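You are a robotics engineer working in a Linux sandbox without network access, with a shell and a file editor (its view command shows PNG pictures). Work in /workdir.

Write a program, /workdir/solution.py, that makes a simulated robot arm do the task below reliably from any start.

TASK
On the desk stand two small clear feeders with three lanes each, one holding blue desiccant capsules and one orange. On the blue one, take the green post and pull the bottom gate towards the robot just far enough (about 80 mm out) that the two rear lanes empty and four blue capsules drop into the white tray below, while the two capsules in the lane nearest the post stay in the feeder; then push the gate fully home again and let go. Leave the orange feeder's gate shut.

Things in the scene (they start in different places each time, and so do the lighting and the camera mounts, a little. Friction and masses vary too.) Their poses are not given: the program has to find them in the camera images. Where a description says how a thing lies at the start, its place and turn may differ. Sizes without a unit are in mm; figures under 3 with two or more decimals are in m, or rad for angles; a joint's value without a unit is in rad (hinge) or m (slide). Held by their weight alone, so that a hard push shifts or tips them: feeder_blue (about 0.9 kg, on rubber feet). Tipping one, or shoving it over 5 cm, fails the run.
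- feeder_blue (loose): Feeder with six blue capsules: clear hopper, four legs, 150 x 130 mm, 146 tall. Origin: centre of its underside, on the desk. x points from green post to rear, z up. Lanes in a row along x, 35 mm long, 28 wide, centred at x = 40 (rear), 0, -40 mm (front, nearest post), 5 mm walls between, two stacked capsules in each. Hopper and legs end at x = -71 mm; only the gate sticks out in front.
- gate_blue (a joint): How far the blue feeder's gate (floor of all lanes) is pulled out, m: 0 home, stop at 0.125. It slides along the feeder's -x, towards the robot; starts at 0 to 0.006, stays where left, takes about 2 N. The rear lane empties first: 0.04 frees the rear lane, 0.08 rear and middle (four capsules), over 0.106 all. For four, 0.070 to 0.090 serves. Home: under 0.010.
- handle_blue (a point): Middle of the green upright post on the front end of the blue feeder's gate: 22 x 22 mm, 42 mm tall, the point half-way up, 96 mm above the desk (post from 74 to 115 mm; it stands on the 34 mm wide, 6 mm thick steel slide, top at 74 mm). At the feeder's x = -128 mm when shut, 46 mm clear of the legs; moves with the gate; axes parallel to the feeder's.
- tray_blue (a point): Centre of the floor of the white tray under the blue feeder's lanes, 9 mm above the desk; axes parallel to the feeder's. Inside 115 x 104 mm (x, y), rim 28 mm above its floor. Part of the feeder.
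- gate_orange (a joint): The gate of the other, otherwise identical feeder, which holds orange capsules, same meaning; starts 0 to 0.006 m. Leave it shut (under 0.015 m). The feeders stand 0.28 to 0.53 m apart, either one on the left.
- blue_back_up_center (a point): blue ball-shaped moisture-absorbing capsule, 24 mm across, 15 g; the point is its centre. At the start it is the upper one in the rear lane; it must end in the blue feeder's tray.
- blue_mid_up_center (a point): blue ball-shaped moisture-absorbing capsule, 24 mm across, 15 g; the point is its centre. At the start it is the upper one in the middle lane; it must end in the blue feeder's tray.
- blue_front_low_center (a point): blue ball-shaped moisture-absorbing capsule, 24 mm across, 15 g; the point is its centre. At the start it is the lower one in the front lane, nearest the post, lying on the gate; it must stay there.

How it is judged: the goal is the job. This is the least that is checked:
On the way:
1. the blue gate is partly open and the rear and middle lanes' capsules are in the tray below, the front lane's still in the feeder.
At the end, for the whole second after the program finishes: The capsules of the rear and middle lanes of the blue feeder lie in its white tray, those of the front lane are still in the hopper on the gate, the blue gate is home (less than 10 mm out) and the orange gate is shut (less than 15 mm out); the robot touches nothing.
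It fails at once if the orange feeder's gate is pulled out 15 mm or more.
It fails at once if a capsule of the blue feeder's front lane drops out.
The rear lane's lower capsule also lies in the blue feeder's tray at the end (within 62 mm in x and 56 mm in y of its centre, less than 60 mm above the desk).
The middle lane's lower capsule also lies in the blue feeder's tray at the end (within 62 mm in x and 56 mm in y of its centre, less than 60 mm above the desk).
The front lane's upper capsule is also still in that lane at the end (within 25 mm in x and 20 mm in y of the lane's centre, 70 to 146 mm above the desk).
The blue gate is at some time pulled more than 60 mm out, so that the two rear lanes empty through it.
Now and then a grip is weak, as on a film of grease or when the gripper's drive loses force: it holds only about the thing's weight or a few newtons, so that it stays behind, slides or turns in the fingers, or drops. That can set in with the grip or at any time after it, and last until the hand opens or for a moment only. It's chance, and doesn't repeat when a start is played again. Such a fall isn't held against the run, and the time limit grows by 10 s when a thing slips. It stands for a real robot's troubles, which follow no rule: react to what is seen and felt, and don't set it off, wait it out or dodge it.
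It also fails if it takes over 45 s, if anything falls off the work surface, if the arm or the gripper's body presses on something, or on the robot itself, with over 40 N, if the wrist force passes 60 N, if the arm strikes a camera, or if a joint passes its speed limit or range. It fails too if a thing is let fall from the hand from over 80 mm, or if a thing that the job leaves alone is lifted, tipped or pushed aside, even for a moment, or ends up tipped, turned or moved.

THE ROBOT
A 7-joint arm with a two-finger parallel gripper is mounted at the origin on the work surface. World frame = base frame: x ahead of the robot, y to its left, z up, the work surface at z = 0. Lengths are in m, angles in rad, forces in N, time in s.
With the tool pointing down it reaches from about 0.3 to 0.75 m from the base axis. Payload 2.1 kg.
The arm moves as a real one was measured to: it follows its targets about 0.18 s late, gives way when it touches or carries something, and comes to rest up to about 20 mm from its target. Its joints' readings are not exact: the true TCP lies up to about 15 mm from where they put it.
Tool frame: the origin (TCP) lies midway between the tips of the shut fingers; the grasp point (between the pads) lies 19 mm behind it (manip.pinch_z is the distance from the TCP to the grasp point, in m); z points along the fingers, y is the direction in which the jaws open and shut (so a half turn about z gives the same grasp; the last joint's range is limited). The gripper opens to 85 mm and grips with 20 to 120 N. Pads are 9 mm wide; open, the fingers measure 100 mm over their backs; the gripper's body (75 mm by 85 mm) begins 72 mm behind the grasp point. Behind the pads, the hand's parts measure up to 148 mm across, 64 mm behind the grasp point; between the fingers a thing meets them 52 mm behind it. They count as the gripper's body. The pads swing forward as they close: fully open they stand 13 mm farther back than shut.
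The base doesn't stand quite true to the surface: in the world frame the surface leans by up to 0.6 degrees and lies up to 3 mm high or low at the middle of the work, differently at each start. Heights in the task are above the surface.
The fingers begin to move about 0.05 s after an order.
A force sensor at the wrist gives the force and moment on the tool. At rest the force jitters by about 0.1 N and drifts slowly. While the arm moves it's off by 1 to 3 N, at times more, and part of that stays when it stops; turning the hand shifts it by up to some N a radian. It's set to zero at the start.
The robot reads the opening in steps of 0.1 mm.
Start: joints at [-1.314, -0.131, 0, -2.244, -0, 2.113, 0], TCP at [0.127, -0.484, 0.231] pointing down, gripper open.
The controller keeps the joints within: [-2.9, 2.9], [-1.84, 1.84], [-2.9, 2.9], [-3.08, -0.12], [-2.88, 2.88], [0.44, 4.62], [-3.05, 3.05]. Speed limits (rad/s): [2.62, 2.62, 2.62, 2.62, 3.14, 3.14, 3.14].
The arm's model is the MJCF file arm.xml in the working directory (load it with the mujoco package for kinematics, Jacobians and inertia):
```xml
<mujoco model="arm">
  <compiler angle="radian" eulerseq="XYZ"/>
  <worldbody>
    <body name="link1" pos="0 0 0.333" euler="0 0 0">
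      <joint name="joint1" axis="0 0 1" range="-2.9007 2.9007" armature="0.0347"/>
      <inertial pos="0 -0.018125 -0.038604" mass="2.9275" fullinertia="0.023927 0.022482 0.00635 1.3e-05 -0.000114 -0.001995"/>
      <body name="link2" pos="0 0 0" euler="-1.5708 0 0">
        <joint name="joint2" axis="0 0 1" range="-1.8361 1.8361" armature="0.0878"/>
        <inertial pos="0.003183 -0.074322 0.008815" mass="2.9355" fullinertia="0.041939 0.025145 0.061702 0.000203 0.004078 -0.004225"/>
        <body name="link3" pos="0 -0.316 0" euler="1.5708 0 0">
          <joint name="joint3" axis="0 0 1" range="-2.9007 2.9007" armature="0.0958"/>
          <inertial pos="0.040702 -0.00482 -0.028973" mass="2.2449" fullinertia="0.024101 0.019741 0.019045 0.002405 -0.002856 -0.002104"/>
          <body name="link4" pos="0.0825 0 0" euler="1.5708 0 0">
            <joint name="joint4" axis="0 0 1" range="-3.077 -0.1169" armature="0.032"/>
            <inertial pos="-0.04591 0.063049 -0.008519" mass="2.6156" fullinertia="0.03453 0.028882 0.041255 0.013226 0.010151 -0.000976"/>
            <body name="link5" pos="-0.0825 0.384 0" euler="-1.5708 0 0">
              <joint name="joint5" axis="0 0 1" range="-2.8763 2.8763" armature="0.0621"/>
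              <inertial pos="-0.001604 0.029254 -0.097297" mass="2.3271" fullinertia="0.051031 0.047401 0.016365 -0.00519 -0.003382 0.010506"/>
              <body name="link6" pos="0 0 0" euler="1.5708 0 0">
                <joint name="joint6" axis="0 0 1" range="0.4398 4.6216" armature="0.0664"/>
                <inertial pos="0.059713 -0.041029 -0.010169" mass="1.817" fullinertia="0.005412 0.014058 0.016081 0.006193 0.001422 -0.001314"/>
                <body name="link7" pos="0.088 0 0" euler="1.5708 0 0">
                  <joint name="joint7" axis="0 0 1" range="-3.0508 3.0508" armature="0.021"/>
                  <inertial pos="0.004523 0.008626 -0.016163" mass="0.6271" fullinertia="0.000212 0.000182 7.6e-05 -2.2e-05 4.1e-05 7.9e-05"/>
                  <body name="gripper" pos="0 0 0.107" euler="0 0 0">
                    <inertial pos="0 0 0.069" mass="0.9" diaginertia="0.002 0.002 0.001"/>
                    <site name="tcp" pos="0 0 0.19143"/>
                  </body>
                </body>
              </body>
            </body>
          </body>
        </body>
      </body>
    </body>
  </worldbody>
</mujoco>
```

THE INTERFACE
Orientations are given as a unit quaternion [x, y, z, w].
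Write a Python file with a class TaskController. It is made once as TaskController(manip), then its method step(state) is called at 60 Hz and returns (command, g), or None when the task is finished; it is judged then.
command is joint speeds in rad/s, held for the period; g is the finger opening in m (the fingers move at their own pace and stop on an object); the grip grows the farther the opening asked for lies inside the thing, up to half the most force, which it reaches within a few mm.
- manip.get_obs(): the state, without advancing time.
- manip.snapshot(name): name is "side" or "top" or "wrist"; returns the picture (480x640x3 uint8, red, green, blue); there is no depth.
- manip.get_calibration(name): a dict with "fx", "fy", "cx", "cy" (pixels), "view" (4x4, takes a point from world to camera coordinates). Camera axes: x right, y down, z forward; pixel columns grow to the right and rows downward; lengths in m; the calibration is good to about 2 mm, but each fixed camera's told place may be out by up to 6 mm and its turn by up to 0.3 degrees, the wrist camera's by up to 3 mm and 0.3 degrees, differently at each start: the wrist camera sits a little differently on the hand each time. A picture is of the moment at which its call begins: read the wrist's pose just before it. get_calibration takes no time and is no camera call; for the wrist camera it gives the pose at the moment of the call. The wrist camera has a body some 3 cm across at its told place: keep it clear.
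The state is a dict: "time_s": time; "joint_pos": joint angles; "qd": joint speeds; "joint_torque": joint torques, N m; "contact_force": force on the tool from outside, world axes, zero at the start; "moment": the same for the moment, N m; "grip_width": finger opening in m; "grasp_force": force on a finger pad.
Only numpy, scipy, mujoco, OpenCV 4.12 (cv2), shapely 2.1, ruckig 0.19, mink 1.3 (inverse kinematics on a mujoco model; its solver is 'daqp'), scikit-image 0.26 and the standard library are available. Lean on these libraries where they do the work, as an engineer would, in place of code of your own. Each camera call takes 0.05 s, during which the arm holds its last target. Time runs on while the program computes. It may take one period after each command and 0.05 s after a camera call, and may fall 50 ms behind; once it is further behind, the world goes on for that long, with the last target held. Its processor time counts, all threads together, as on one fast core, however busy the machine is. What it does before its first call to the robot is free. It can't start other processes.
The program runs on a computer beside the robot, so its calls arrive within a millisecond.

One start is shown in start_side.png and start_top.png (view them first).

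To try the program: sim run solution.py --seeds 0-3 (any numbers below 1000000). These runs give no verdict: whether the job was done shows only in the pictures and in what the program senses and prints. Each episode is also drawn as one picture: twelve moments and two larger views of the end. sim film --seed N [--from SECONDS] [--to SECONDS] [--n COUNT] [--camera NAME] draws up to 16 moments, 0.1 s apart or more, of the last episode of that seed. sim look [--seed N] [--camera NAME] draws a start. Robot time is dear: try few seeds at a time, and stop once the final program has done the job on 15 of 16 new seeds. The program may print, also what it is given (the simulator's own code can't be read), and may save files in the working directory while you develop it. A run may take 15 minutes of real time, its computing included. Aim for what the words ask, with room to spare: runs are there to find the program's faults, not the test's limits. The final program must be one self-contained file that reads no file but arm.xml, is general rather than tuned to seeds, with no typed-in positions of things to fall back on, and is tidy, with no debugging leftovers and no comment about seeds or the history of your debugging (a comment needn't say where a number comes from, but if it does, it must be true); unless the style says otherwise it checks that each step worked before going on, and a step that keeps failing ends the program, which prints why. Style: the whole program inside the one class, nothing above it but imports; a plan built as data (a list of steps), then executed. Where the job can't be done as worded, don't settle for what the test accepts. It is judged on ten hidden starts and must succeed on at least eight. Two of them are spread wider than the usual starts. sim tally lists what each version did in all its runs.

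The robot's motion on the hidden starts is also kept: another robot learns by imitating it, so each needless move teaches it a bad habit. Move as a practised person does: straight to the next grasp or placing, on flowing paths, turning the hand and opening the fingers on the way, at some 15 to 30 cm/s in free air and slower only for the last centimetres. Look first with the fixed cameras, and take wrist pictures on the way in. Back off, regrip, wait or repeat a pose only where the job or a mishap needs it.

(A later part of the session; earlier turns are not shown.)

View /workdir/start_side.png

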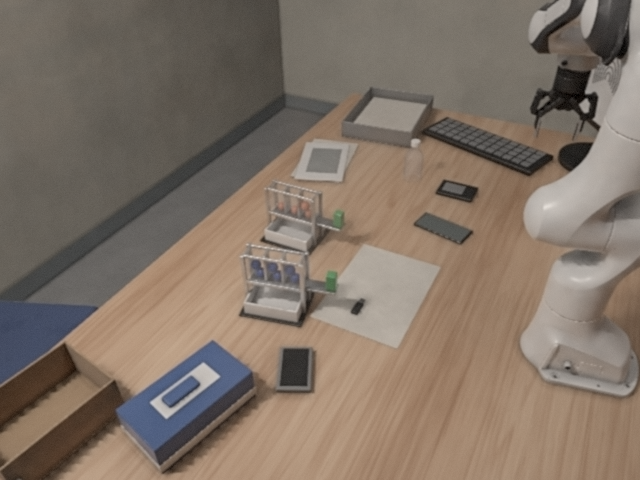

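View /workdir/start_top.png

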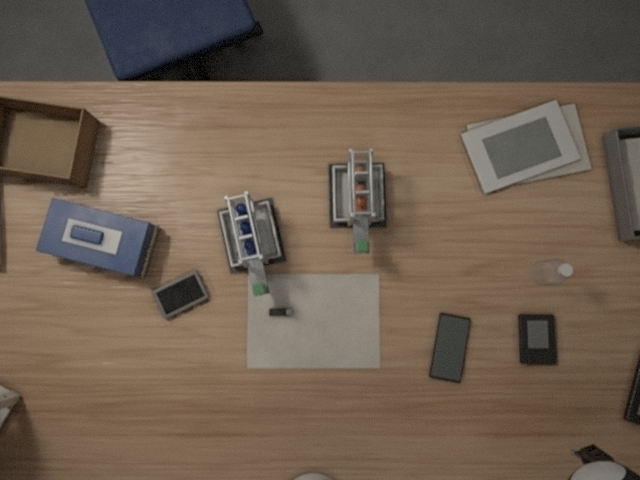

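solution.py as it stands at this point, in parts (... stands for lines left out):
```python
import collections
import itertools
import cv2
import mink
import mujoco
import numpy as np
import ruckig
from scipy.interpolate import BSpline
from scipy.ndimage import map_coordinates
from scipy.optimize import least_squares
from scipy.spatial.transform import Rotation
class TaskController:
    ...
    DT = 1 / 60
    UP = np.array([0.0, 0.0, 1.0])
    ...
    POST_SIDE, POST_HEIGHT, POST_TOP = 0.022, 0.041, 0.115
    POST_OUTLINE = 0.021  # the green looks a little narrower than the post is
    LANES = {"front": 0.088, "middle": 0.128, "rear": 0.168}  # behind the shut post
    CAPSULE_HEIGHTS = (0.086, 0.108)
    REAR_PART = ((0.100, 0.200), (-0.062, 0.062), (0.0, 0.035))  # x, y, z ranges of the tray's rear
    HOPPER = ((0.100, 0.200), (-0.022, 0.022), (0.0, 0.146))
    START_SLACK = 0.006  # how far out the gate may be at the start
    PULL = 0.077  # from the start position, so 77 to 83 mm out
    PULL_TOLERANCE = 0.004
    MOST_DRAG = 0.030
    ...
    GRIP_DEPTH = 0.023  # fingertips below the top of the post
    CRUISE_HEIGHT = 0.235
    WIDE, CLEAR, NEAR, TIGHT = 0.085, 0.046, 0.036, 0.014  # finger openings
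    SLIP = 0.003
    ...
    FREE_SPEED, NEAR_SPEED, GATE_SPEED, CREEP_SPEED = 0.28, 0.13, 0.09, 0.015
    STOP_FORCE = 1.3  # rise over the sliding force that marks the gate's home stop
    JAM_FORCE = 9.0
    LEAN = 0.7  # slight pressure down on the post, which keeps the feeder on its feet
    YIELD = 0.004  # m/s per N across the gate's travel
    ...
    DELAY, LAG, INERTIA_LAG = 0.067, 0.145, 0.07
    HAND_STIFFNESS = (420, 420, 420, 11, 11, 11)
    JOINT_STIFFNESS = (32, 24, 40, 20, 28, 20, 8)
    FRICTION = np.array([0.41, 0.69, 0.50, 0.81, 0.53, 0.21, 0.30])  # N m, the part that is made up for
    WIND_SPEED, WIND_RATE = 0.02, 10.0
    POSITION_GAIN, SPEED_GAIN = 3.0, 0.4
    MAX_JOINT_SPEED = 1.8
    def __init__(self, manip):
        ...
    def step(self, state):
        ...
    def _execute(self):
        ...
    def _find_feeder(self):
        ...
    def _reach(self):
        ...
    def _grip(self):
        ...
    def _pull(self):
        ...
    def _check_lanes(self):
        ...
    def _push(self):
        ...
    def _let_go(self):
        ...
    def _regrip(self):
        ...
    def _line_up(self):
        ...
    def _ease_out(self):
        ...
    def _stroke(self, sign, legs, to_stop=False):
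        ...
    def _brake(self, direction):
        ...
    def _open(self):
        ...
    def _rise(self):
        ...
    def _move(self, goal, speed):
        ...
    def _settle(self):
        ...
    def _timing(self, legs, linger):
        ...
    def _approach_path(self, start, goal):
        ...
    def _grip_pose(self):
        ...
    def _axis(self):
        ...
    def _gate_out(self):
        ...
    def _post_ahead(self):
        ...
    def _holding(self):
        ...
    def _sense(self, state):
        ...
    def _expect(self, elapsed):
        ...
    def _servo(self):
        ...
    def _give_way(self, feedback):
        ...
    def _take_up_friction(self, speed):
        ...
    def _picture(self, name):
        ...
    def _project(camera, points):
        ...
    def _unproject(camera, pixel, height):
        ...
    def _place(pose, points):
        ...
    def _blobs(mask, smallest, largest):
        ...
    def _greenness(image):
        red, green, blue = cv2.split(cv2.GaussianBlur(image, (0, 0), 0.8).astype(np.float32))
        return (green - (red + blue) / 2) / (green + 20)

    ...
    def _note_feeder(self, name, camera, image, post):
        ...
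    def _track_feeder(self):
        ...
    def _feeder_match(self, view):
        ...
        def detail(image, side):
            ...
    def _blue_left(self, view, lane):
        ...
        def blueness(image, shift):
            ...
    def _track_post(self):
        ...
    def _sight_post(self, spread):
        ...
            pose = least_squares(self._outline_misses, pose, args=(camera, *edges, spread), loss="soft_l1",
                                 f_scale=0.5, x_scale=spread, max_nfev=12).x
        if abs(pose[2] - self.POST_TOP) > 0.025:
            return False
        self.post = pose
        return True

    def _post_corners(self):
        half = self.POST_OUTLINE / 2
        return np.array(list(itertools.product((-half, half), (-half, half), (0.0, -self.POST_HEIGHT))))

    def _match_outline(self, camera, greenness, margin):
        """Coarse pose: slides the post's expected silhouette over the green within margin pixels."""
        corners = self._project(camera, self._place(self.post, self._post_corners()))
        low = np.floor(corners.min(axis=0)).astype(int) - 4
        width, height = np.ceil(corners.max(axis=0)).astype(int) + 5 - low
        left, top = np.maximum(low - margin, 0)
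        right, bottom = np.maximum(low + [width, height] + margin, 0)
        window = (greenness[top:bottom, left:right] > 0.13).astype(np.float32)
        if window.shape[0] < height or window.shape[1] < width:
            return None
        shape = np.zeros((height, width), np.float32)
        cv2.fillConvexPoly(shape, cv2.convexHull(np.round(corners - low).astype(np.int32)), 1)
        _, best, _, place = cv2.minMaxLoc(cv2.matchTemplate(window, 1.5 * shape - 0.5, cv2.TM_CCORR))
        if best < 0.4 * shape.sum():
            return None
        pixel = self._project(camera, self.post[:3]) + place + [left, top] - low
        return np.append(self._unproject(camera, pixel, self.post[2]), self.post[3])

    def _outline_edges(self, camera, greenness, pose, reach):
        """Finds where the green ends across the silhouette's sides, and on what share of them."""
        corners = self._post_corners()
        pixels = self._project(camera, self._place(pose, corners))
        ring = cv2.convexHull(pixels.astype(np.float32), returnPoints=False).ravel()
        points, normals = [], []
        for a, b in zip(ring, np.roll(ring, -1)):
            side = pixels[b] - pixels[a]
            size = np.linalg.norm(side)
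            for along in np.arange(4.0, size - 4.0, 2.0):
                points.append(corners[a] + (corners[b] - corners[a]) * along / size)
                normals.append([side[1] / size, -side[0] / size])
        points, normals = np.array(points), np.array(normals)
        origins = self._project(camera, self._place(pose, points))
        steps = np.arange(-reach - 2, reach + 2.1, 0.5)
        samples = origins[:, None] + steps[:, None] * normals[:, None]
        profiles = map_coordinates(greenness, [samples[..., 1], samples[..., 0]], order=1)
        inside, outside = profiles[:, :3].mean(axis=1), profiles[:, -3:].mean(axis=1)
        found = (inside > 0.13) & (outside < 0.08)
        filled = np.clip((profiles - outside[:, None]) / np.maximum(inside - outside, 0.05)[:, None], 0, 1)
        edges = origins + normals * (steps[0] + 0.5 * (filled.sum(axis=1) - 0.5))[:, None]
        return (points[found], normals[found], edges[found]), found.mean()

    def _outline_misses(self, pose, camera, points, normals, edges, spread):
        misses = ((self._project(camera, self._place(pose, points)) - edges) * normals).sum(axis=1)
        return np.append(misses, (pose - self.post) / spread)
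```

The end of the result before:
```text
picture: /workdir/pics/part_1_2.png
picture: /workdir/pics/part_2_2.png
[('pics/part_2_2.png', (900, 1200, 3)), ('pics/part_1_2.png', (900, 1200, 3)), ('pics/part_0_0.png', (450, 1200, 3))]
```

```bash
cd /workdir; python -c "
import cv2,numpy as np
o=[]
for f,(x,y) in (('1',(55,105)),('2',(45,60))):
    im=cv2.imread(f'pics/part_{f}_2.png');t=[cv2.resize(im[r*225+y:r*225+y+80,c*300+x:c*300+x+80],(240,240),interpolation=cv2.INTER_CUBIC) for r in range(4) for c in range(4)]
    o+=[np.hstack(t[:8]),np.hstack(t[8:])]
cv2.imwrite('m.png',np.vstack(o))"
```

View /workdir/m.png

View /workdir/pics/film_14_2.png

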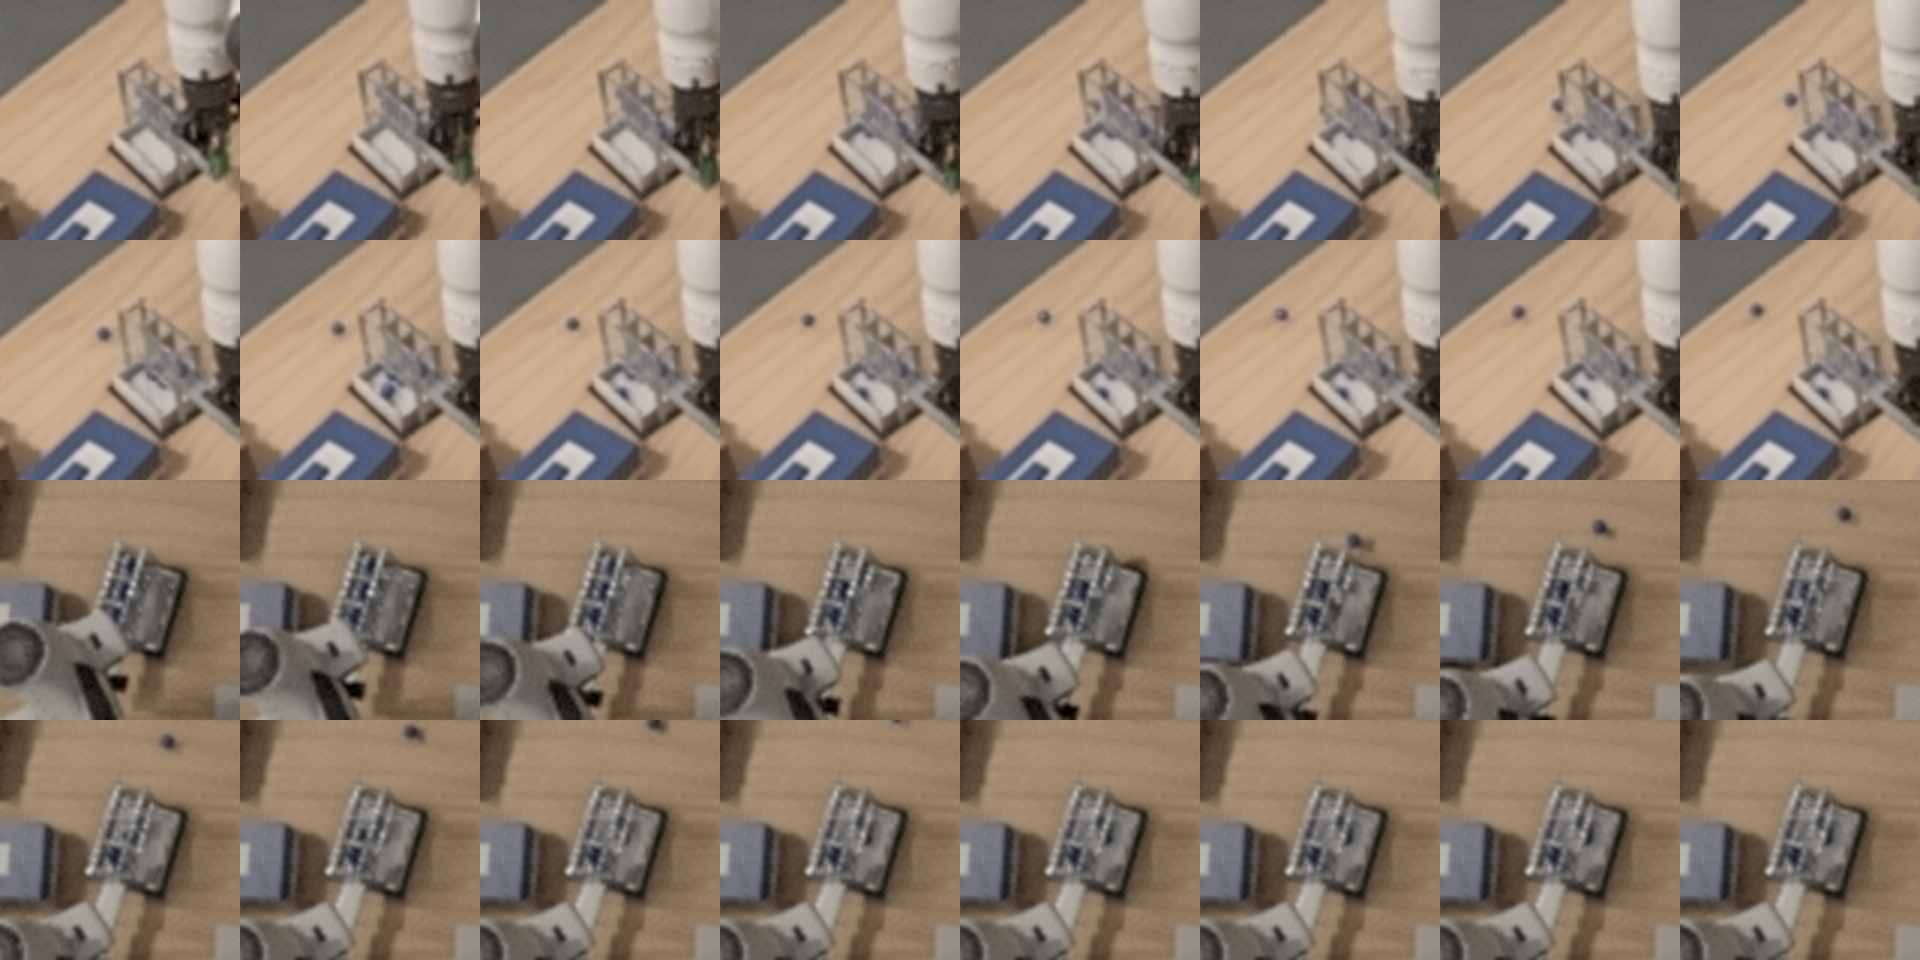

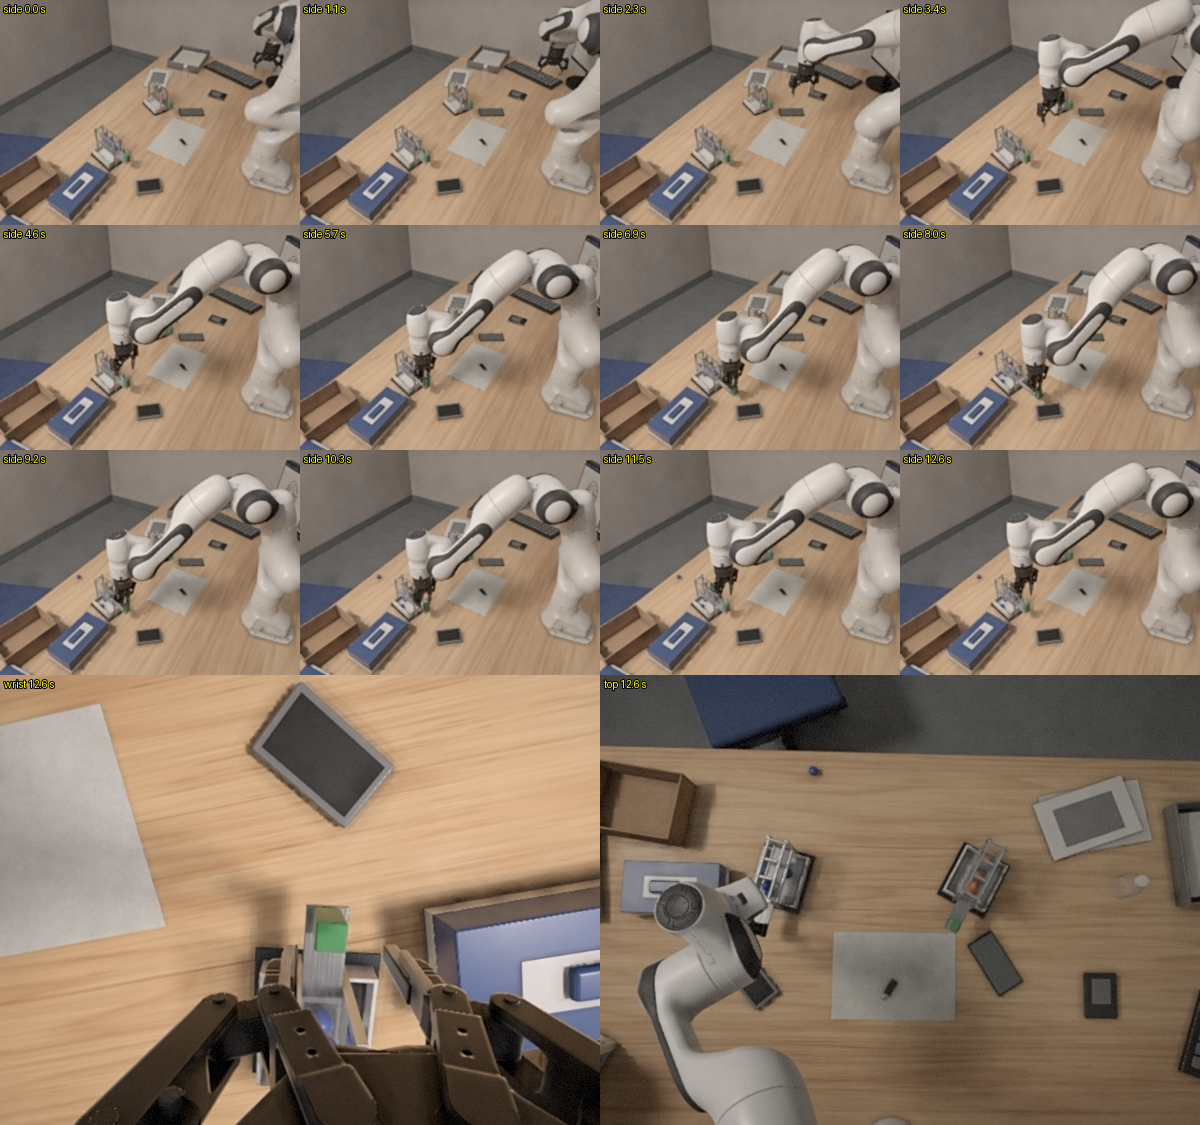

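```bash
cd /workdir; cat > drop.py <<'E'
import mujoco,numpy as np,sys
from multiprocessing import Pool
def model(r,var):
    mu=r.uniform(.25,.9);sol,cone,dt,cd=var
    B=lambda p,s:f'<geom type="box" pos="{p[0]} {p[1]} {p[2]}" size="{s[0]} {s[1]} {s[2]}"/>'
    g=B((0,0,.0045),(.075,.065,.0045))
    for s in(-1,1):
        g+=B((s*.0595,0,.023),(.002,.056,.014))+B((0,s*.054,.023),(.06,.002,.014))+B((0,s*.016,.11),(.0625,.002,.035))
    for x in(-.06,-.02,.02,.06): g+=B((x,0,.11),(.0025,.016,.035))
    b=''
    for x in(.04,0):
        s=r.choice([-1,1]);o=r.uniform(.002,.005)
        for k in(0,1): b+=f'<body pos="{x+s*o*(1-2*k)} {r.uniform(-.0015,.0015)} {.0865+.024*k}"><freejoint/><geom type="sphere" size=".012" mass=".015" condim="{cd}"/></body>'
    return mujoco.MjModel.from_xml_string(f'<mujoco><option timestep="{dt}" cone="{cone}" impratio="{10 if cone=="elliptic" else 1}" integrator="implicitfast"/><default><geom friction="{mu} .002 .0002" solref="{sol}"/></default><worldbody><geom type="plane" size="1 1 1"/>{g}<body pos="-.04 0 .071"><joint type="slide" axis="-1 0 0" armature="100"/><geom type="box" size=".1 .017 .003" contype="2" conaffinity="0"/></body>{b}</worldbody></mujoco>'.replace('type="sphere"','type="sphere" conaffinity="3"'))
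def trial(a):
    v,var,seed=a;r=np.random.default_rng(seed);m=model(r,var);d=mujoco.MjData(m);x0=r.uniform(0,.006);d.qpos[0]=x0;mujoco.mj_step(m,d,int(.4/var[2]));v*=r.uniform(.85,1.15);u=0;n=5
    while d.qpos[0]<x0+.078:
        u=min(u+.6*n*var[2],v,np.sqrt(2*.25*(x0+.0782-d.qpos[0])));d.qvel[0]=u;mujoco.mj_step(m,d,n)
    d.qvel[0]=0;mujoco.mj_step(m,d,int(.6/var[2]));p=d.xpos[2:]
    return (abs(p[:,0])>.06)|(abs(p[:,1])>.055)|(p[:,2]>.06)
if __name__=='__main__':
  with Pool(4) as P:
    for var in((".02 1","pyramidal",.002,3),(".005 1","elliptic",.002,4),(".01 1","elliptic",.002,6),(".004 1","elliptic",.001,6),(".008 .5","elliptic",.001,6)):
        print(var)
        for v in(.01,.02,.03,.045,.06,.08,.11,.15,.2):
            o=np.array(P.map(trial,[(v,var,s) for s in range(300)]));print('  ',v,'%.3f'%o.any(1).mean(),o.sum(0),flush=True)
E
time OMP_NUM_THREADS=1 python drop.py
```

```text
('.02 1', 'pyramidal', 0.002, 3)
   0.01 0.000 [0 0 0 0]
   0.02 0.000 [0 0 0 0]
   0.03 0.000 [0 0 0 0]
   0.045 0.000 [0 0 0 0]
   0.06 0.000 [0 0 0 0]
   0.08 0.000 [0 0 0 0]
   0.11 0.000 [0 0 0 0]
   0.15 0.000 [0 0 0 0]
   0.2 0.000 [0 0 0 0]
('.005 1', 'elliptic', 0.002, 4)
   0.01 0.000 [0 0 0 0]
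   0.02 0.000 [0 0 0 0]
   0.03 0.000 [0 0 0 0]
   0.045 0.000 [0 0 0 0]
   0.06 0.000 [0 0 0 0]
   0.08 0.000 [0 0 0 0]
   0.11 0.000 [0 0 0 0]
   0.15 0.000 [0 0 0 0]
   0.2 0.000 [0 0 0 0]
('.01 1', 'elliptic', 0.002, 6)
   0.01 0.000 [0 0 0 0]
   0.02 0.000 [0 0 0 0]
   0.03 0.000 [0 0 0 0]
   0.045 0.000 [0 0 0 0]
   0.06 0.000 [0 0 0 0]
   0.08 0.000 [0 0 0 0]
   0.11 0.000 [0 0 0 0]
   0.15 0.000 [0 0 0 0]
   0.2 0.000 [0 0 0 0]
('.004 1', 'elliptic', 0.001, 6)
   0.01 0.000 [0 0 0 0]
   0.02 0.000 [0 0 0 0]
   0.03 0.000 [0 0 0 0]
   0.045 0.000 [0 0 0 0]
   0.06 0.000 [0 0 0 0]
   0.08 0.000 [0 0 0 0]
   0.11 0.000 [0 0 0 0]
   0.15 0.000 [0 0 0 0]
   0.2 0.000 [0 0 0 0]
('.008 .5', 'elliptic', 0.001, 6)
   0.01 0.170 [ 0 51  0  0]
   0.02 0.123 [ 0 37  0  0]
   0.03 0.087 [ 0 26  0  0]
   0.045 0.067 [ 0 20  0  0]
   0.06 0.053 [ 0 16  0  0]
   0.08 0.043 [ 0 13  0  0]
   0.11 0.040 [ 0 12  0  0]
   0.15 0.070 [ 0 21  0  0]
   0.2 0.083 [ 0 25  0  0]

real	3m34.642s
user	13m53.905s
sys	0m0.721s
```

```bash
cd /workdir; cat > drop2.py <<'E'
import mujoco,numpy as np,sys,pickle
from multiprocessing import Pool
def model(r,var):
    tc,dr,cone,dt,mu,roll,hz=var;mu*=r.uniform(.75,1.25)
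    B=lambda p,s:f'<geom type="box" pos="{p[0]} {p[1]} {p[2]}" size="{s[0]} {s[1]} {s[2]}"/>'
    g=B((0,0,.0045),(.075,.065,.0045))
    for s in(-1,1):
        g+=B((s*.0595,0,.023),(.002,.056,.014))+B((0,s*.054,.023),(.06,.002,.014))+B((0,s*.016,hz+.035),(.0625,.002,.035))
    for x in(.02,.06): g+=B((x,0,hz+.035),(.0025,.016,.035))
    b=''
    for k in(0,1): b+=f'<body pos="{.04-.0045*(1-2*k)} {r.uniform(-.0015,.0015)} {.0862+.023*k}"><freejoint/><geom type="sphere" size=".012" mass=".015" condim="6" conaffinity="3"/></body>'
    return mujoco.MjModel.from_xml_string(f'<mujoco><option timestep="{dt}" cone="{cone}" impratio="{10 if cone=="elliptic" else 1}" integrator="implicitfast"/><default><geom friction="{mu} .002 {roll}" solref="{tc} {dr}"/></default><worldbody><geom type="plane" size="1 1 1"/>{g}<body pos="-.04 0 .071"><joint type="slide" axis="-1 0 0" armature="100"/><geom type="box" size=".1 .017 .003" contype="2" conaffinity="0"/></body>{b}</worldbody></mujoco>')
V=(.012,.025,.04,.06,.08,.11,.15,.2)
def trial(v,var,seed):
    r=np.random.default_rng(seed);m=model(r,var);d=mujoco.MjData(m);dt=var[3];d.qpos[0]=.008;mujoco.mj_step(m,d,int(.15/dt));v*=r.uniform(.85,1.15)
    while d.qpos[0]<.045 and d.xpos[3,2]>.06: d.qvel[0]=v;mujoco.mj_step(m,d,10)
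    mujoco.mj_step(m,d,int(.35/dt));p=d.xpos[2:]
    return ((abs(p[:,0])>.055)|(abs(p[:,1])>.05)).any()
def fam(i):
    r=np.random.default_rng(i+999);var=(float(r.choice([.004,.006,.01,.02])),float(r.choice([1,1,1,.8,.6])),str(r.choice(['elliptic','pyramidal'])),float(r.choice([.001,.002])),float(r.choice([.2,.4,.7,1.])),float(r.choice([.0001,.0003,.001])),float(r.choice([.0745,.076,.078])))
    return var,[sum(trial(v,var,s) for s in range(30)) for v in V]
if __name__=='__main__':
  with Pool(4) as P: R=P.map(fam,range(200),1)
  print(V)
  for var,o in sorted(R):
    if sum(o):print(var,np.array(o))
  print(np.sum([o for v,o in R],0),np.sum([o for v,o in R if v[1]==1],0))
E
time OMP_NUM_THREADS=1 python drop2.py
```

```text
(0.012, 0.025, 0.04, 0.06, 0.08, 0.11, 0.15, 0.2)
(0.004, 0.6, 'elliptic', 0.001, 0.4, 0.0001, 0.0745) [12 17 18 17 16 12 14 15]
(0.004, 0.6, 'elliptic', 0.002, 0.4, 0.0001, 0.0745) [ 6 12 11 16 17  9 11 14]
(0.004, 0.6, 'elliptic', 0.002, 0.4, 0.0003, 0.078) [ 3 15  9  9 12  7 11 10]
(0.004, 0.6, 'elliptic', 0.002, 1.0, 0.001, 0.0745) [ 7  6 10  7  6 12  8  6]
(0.004, 0.6, 'pyramidal', 0.001, 0.4, 0.001, 0.078) [ 0  0  1  9 18 20 13  4]
(0.004, 0.6, 'pyramidal', 0.001, 1.0, 0.001, 0.076) [16 22 21  9  6  4  2  6]
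(0.004, 0.6, 'pyramidal', 0.001, 1.0, 0.001, 0.076) [16 22 21  9  6  4  2  6]
(0.004, 0.6, 'pyramidal', 0.002, 0.2, 0.0003, 0.076) [ 0  5  3  0  4 12 21 19]
(0.004, 0.6, 'pyramidal', 0.002, 0.4, 0.0001, 0.076) [ 0  1  6  8 16 14 13 13]
(0.004, 0.6, 'pyramidal', 0.002, 0.4, 0.001, 0.076) [ 2  2  1  1  9 10  7 14]
(0.004, 0.6, 'pyramidal', 0.002, 1.0, 0.0001, 0.0745) [18 22 18  9  8 10  8 17]
(0.004, 0.6, 'pyramidal', 0.002, 1.0, 0.0001, 0.076) [19 24 20 11  7 11 11 17]
(0.004, 0.8, 'elliptic', 0.001, 0.2, 0.0003, 0.076) [0 0 0 0 0 3 0 0]
(0.004, 0.8, 'elliptic', 0.001, 0.4, 0.0001, 0.076) [0 0 0 3 1 1 0 0]
(0.004, 0.8, 'elliptic', 0.002, 0.2, 0.0001, 0.0745) [1 0 0 0 1 1 2 2]
(0.004, 1.0, 'elliptic', 0.001, 1.0, 0.0001, 0.076) [0 0 0 0 0 0 0 1]
(0.004, 1.0, 'pyramidal', 0.002, 0.2, 0.0001, 0.076) [0 0 1 0 2 5 3 3]
(0.004, 1.0, 'pyramidal', 0.002, 0.2, 0.0003, 0.076) [0 1 0 0 3 7 7 2]
(0.004, 1.0, 'pyramidal', 0.002, 0.2, 0.0003, 0.078) [0 1 0 0 3 7 8 2]
(0.004, 1.0, 'pyramidal', 0.002, 0.4, 0.0001, 0.076) [0 0 3 3 3 1 3 1]
(0.004, 1.0, 'pyramidal', 0.002, 0.7, 0.0003, 0.0745) [3 3 1 3 1 0 0 1]
(0.004, 1.0, 'pyramidal', 0.002, 1.0, 0.0001, 0.078) [1 0 1 0 0 0 0 0]
(0.004, 1.0, 'pyramidal', 0.002, 1.0, 0.0003, 0.0745) [1 0 1 1 0 0 0 0]
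(0.004, 1.0, 'pyramidal', 0.002, 1.0, 0.0003, 0.076) [1 0 1 1 0 0 0 0]
(0.004, 1.0, 'pyramidal', 0.002, 1.0, 0.0003, 0.078) [1 0 1 1 0 0 0 0]
(0.006, 0.6, 'elliptic', 0.001, 0.2, 0.0001, 0.078) [ 1  0  0  3 18 18  4  0]
(0.006, 0.6, 'elliptic', 0.001, 0.2, 0.001, 0.0745) [ 0  0  0  0  2 18 14  2]
(0.006, 0.6, 'elliptic', 0.001, 0.4, 0.0001, 0.078) [13 16 18 11  5  0  0  2]
(0.006, 0.6, 'elliptic', 0.002, 0.4, 0.0003, 0.0745) [ 8  9 14 13 12 12  7  9]
(0.006, 0.6, 'elliptic', 0.002, 0.4, 0.001, 0.0745) [ 2  1  5  5 14  7  7  8]
(0.006, 0.6, 'elliptic', 0.002, 1.0, 0.0001, 0.076) [0 0 0 0 1 0 1 1]
(0.006, 0.6, 'pyramidal', 0.001, 0.2, 0.001, 0.076) [ 0  0  0  0  4 19 11  0]
(0.006, 0.6, 'pyramidal', 0.001, 0.4, 0.0001, 0.076) [ 0  7 17 19 16  0  2  1]
(0.006, 0.6, 'pyramidal', 0.001, 0.4, 0.001, 0.0745) [ 0  1  5 14 20 15  6  2]
(0.006, 0.6, 'pyramidal', 0.001, 1.0, 0.001, 0.076) [15 12  8  7  0  0  0  0]
(0.006, 0.8, 'elliptic', 0.002, 0.4, 0.001, 0.076) [0 0 0 2 0 0 1 0]
(0.006, 0.8, 'pyramidal', 0.002, 0.2, 0.0003, 0.0745) [0 0 0 0 0 3 0 0]
(0.006, 0.8, 'pyramidal', 0.002, 0.4, 0.0003, 0.0745) [0 0 2 0 1 0 0 0]
(0.006, 1.0, 'elliptic', 0.001, 1.0, 0.0001, 0.078) [0 0 0 0 0 0 0 2]
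(0.01, 0.6, 'elliptic', 0.001, 0.4, 0.0003, 0.0745) [2 3 1 0 0 0 0 0]
(0.01, 0.6, 'elliptic', 0.001, 0.4, 0.001, 0.0745) [1 0 3 0 0 0 0 0]
(0.01, 0.6, 'elliptic', 0.001, 0.7, 0.0001, 0.078) [3 0 0 0 0 0 0 0]
(0.01, 0.6, 'elliptic', 0.001, 0.7, 0.001, 0.078) [2 0 0 0 0 0 0 0]
(0.01, 0.6, 'elliptic', 0.002, 0.7, 0.001, 0.0745) [0 0 2 0 1 0 1 2]
(0.01, 0.6, 'pyramidal', 0.001, 0.7, 0.0001, 0.076) [0 1 1 0 0 0 0 0]
(0.01, 0.6, 'pyramidal', 0.001, 0.7, 0.0003, 0.078) [0 3 0 0 0 0 0 0]
(0.01, 0.6, 'pyramidal', 0.001, 1.0, 0.0001, 0.078) [0 2 0 0 0 0 0 0]
(0.01, 0.6, 'pyramidal', 0.001, 1.0, 0.001, 0.076) [1 1 0 0 0 0 0 0]
(0.01, 0.6, 'pyramidal', 0.002, 0.2, 0.0001, 0.076) [0 0 0 0 6 5 1 0]
(0.01, 0.6, 'pyramidal', 0.002, 0.4, 0.0001, 0.076) [0 0 3 7 3 0 0 1]
(0.01, 0.6, 'pyramidal', 0.002, 0.7, 0.0003, 0.0745) [2 3 6 2 1 0 0 0]
[157 212 233 200 243 247 199 183] [ 7  5  9  9 12 20 21 12]

real	2m43.711s
user	10m39.654s
sys	0m1.690s
```

```bash
cd /workdir; python - <<'E'
s=open('drop2.py').read()
s=s.replace("B((s*.0595,0,.023)","B((s*.0595,0,.019)").replace("V=(.012,.025,.04,.06,.08,.11,.15,.2)","V=(.008,.015,.025,.035,.05,.075,.11,.16)")
s=s.replace("[.004,.006,.01,.02]","[.004,.005,.006,.008]").replace("[1,1,1,.8,.6]","[1,1,.85]").replace("[.2,.4,.7,1.]","[.15,.3,.45,.6,.8,1.]").replace("range(200)","range(300)").replace("range(30))","range(24))")
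s=s[:s.index("  for var,o in sorted")]+"""  for mu in(.15,.3,.45,.6,.8,1.):
    for cone in('elliptic','pyramidal'):
      a=np.array([o for v,o in R if v[4]==mu and v[2]==cone]);print(mu,cone,(a.mean(0)/.24).round(1))
"""
open('drop3.py','w').write(s)
E
time OMP_NUM_THREADS=1 python drop3.py
python - <<'E'
import pickle,numpy as np,cv2
from solution import TaskController as T
L,P=pickle.load(open('data/r_524_306.pkl','rb'));p=[p for p in P if p[0]=='wrist'][0]
class M:
    def get_obs(s): return dict(time_s=0,joint_pos=np.array([-1.314,-.131,0,-2.247,0,2.113,0]),contact_force=np.zeros(3),grip_width=.085)
c=T(M());c.post=p[5];g=c._greenness(p[4]);q=c._match_outline(p[3],g,90);print(q)
for reach in (6,3): print(c._outline_edges(p[3],g,q,reach)[1])
c._picture=lambda n:(p[3],p[4]);c.POST_TOP=.1;print(c._sight_post((.02,.02,.01,.01)),c.post)
E
```

```text
(0.008, 0.015, 0.025, 0.035, 0.05, 0.075, 0.11, 0.16)
0.15 elliptic [ 0.   0.   0.   0.   0.   0.   9.1 24.8]
0.15 pyramidal [ 0.   0.3  2.8  3.1  0.8  0.3  8.6 19.4]
0.3 elliptic [ 0.   0.   0.1  0.5  3.8 16.8 20.8 16.7]
0.3 pyramidal [ 0.3  1.1  0.   0.1  3.8 12.8 19.6 12.1]
0.45 elliptic [ 7.5 13.5 18.1 17.8 19.4 13.8 11.6 10.9]
0.45 pyramidal [ 0.   0.2  3.6  4.6 11.1 13.1 10.3  9.3]
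0.6 elliptic [10.2 11.  12.9 11.4  9.8  8.7  8.7 13.1]
0.6 pyramidal [ 0.2  2.8 13.6 16.  14.2 12.3  7.1  8.5]
0.8 elliptic [4.4 4.6 5.8 3.  5.6 5.3 6.7 8.3]
0.8 pyramidal [ 1.6  9.3 20.8 25.5 27.1 18.8 14.4 15.5]
1.0 elliptic [4.  4.  3.5 3.4 3.6 2.8 1.9 3.1]
1.0 pyramidal [ 4.8 15.2 23.4 23.4 19.  16.1 13.8 14.5]
[ 0.52709388  0.30396531  0.115      -0.20496341]
1.0
0.6739130434782609
True [ 0.53500941  0.30476622  0.08674933 -0.20716021]

real	4m7.325s
user	16m17.062s
sys	0m2.074s
```

```bash
cd /workdir; cat > g.py <<'E'
import pickle,glob,numpy as np,cv2,sys
from solution import TaskController as T
np.set_printoptions(precision=1,suppress=True,linewidth=200)
def PM(c): return np.array([[c['fx'],0,c['cx']],[0,c['fy'],c['cy']],[0,0,1]])@c['view'][:3]
class M:
    def get_obs(s): return dict(time_s=0,joint_pos=np.array([-1.314,-.131,0,-2.247,0,2.113,0]),contact_force=np.zeros(3),grip_width=.085)
tiles=[]
for f in sys.argv[1:]:
    L,P=pickle.load(open(f'data/{f}.pkl','rb'));w=[p for p in P if p[0]=='wrist'];a,b=w[2],w[3]
    s=cv2.SIFT_create(contrastThreshold=.005);mk=np.zeros((480,640),'u1');mk[:245]=1
    k1,d1=s.detectAndCompute(a[4],mk);k2,d2=s.detectAndCompute(b[4],mk)
    m=[x for x,y in cv2.BFMatcher().knnMatch(d1,d2,2) if x.distance<.65*y.distance]
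    X=cv2.triangulatePoints(PM(a[3]),PM(b[3]),np.array([k1[x.queryIdx].pt for x in m]).T,np.array([k2[x.trainIdx].pt for x in m]).T);X=X[:3]/X[3]
    z=[];tl=[]
    for p in w[:3]:
        c=T(M());c.post=p[5].copy();c._picture=lambda n:(p[3],p[4]);c.POST_TOP=.105;c._sight_post((.02,.02,.02,.02));z.append(c.post[2]*1e3)
        u=(c._project(p[3],c.post[:3])-[40,48]).astype(int);im=cv2.resize(p[4][u[1]:u[1]+80,u[0]:u[0]+80],None,fx=4,fy=4,interpolation=cv2.INTER_CUBIC)
        for q in c._outline_edges(p[3],c._greenness(p[4]),c.post,3)[0][2]: cv2.circle(im,tuple(((q-u+.5)*4).astype(int)),1,(255,0,0),-1)
        tl.append(im)
    tiles.append(np.vstack(tl))
    print(f,len(m),np.percentile(X[2],[25,50])*1e3+115,np.array(z))
cv2.imwrite('m.png',np.hstack(tiles[:6])[...,::-1])
E
python g.py r_533_312 r_498_-222 r_524_306 r_479_-133
```

View /workdir/m.png

```text
r_533_312 45 [119.1 120.7] [112.  115.4 117.4]
r_498_-222 59 [116.8 118. ] [122.5 122.1 117.7]
r_524_306 35 [113.8 115.6] [ 85.3 110.8 109.3]
r_479_-133 58 [112.  113.3] [107.  105.  106.9]
```

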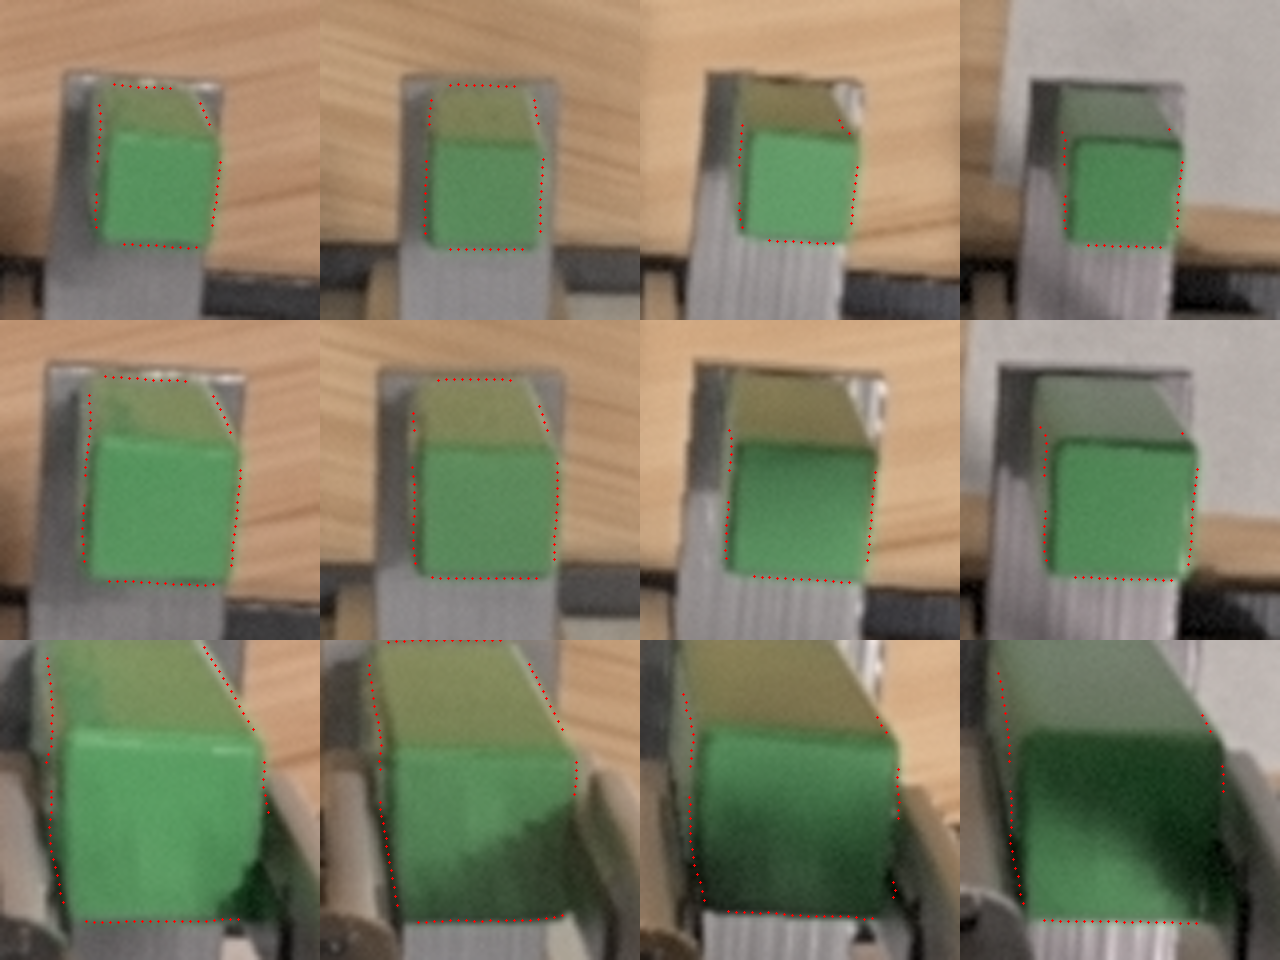

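```bash
cd /workdir; python - <<'E'
s=open('solution.py').read()
def R(a,b):
    global s
    assert a in s,a
    s=s.replace(a,b)
R("return (green - (red + blue) / 2) / (green + 20)","return (green - np.maximum(red, blue)) / (green + 20)")
a=s.index("    def _post_corners");b=s.index("    def _outline_misses")
s=s[:a]+'''    def _post_corners(self):
        """The four corners of the post's top, in order around it, then those of its foot."""
        half = self.POST_OUTLINE / 2
        square = ((-half, -half), (-half, half), (half, half), (half, -half))
        return np.array([(x, y, z) for z in (0.0, -self.POST_HEIGHT) for x, y in square])

    def _match_outline(self, camera, greenness, margin):
        """Coarse pose: slides the post's expected image over the green within margin pixels.

        The sides count for little, as they can mirror the desk and lose their colour.
        """
        corners = self._project(camera, self._place(self.post, self._post_corners()))
        low = np.floor(corners.min(axis=0)).astype(int) - 4
        width, height = np.ceil(corners.max(axis=0)).astype(int) + 5 - low
        left, top = np.maximum(low - margin, 0)
        right, bottom = np.maximum(low + [width, height] + margin, 0)
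        window = (greenness[top:bottom, left:right] > 0.08).astype(np.float32)
        if window.shape[0] < height or window.shape[1] < width:
            return None
        shape = np.full((height, width), -0.7, np.float32)
        outline = np.round(corners - low).astype(np.int32)
        cv2.fillConvexPoly(shape, cv2.convexHull(outline), 0.3)
        cv2.fillConvexPoly(shape, outline[:4], 1.0)
        _, best, _, place = cv2.minMaxLoc(cv2.matchTemplate(window, shape, cv2.TM_CCORR))
        if best < 0.45 * np.count_nonzero(shape == 1.0):
            return None
        pixel = self._project(camera, self.post[:3]) + place + [left, top] - low
        return np.append(self._unproject(camera, pixel, self.post[2]), self.post[3])

    def _outline_edges(self, camera, greenness, pose, reach):
        """Finds where the green ends across the sides of the post's top, and on what share of them."""
        corners = self._post_corners()[:4]
        sides = np.repeat(np.roll(corners, -1, axis=0) - corners, 12, axis=0)
        points = np.repeat(corners, 12, axis=0) + sides * np.tile(np.linspace(0.15, 0.85, 12), 4)[:, None]
        origins = self._project(camera, self._place(pose, points))
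        normals = self._project(camera, self._place(pose, points + np.cross(self.UP, sides))) - origins
        normals /= np.linalg.norm(normals, axis=1, keepdims=True)
        steps = np.arange(-reach - 2, reach + 2.1, 0.5)
        samples = origins[:, None] + steps[:, None] * normals[:, None]
        profiles = map_coordinates(greenness, [samples[..., 1], samples[..., 0]], order=1)
        inside, outside = profiles[:, :3].mean(axis=1), profiles[:, -3:].mean(axis=1)
        found = (inside > 0.12) & (outside < 0.4 * inside)
        outside = np.maximum(outside, 0.0)
        filled = np.clip((profiles - outside[:, None]) / np.maximum(inside - outside, 0.05)[:, None], 0, 1)
        edges = origins + normals * (steps[0] + 0.5 * (filled.sum(axis=1) - 0.5))[:, None]
        return (points[found], normals[found], edges[found]), found.mean()

'''+s[b:]
open('solution.py','w').write(s)
s=open('g.py').read()
s=s.replace("z.append(c.post[2]*1e3)","z.append(np.r_[c.post*1e3,100*c._outline_edges(p[3],c._greenness(p[4]),c.post,3)[1]])").replace("np.array(z))","*z)").replace("[40,48]","[40,40]")
open('g.py','w').write(s)
E
python g.py r_533_312 r_498_-222 r_524_306 r_479_-133
```

View /workdir/m.png

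```text
r_533_312 45 [119.1 120.7] [ 520.7  317.2  115.  -251.7    0. ] [ 525.8  310.   127.6 -289.7   91.7] [ 531.8  310.1  115.5 -296.5   45.8]
r_498_-222 59 [116.8 118. ] [ 497.4 -225.   122.1  242.   100. ] [ 498.3 -222.9  119.9  250.   100. ] [ 499.1 -223.4  119.2  289.1   97.9]
r_524_306 35 [113.8 115.6] [ 519.7  302.3  122.  -246.6  100. ] [ 519.4  304.   118.1 -269.1  100. ] [ 516.8  307.   121.9 -234.5  100. ]
r_479_-133 58 [112.  113.3] [ 472.  -141.7  119.5   48.   100. ] [ 472.  -138.9  118.8   28.   100. ] [ 472.6 -136.3  117.5   50.6   95.8]
```

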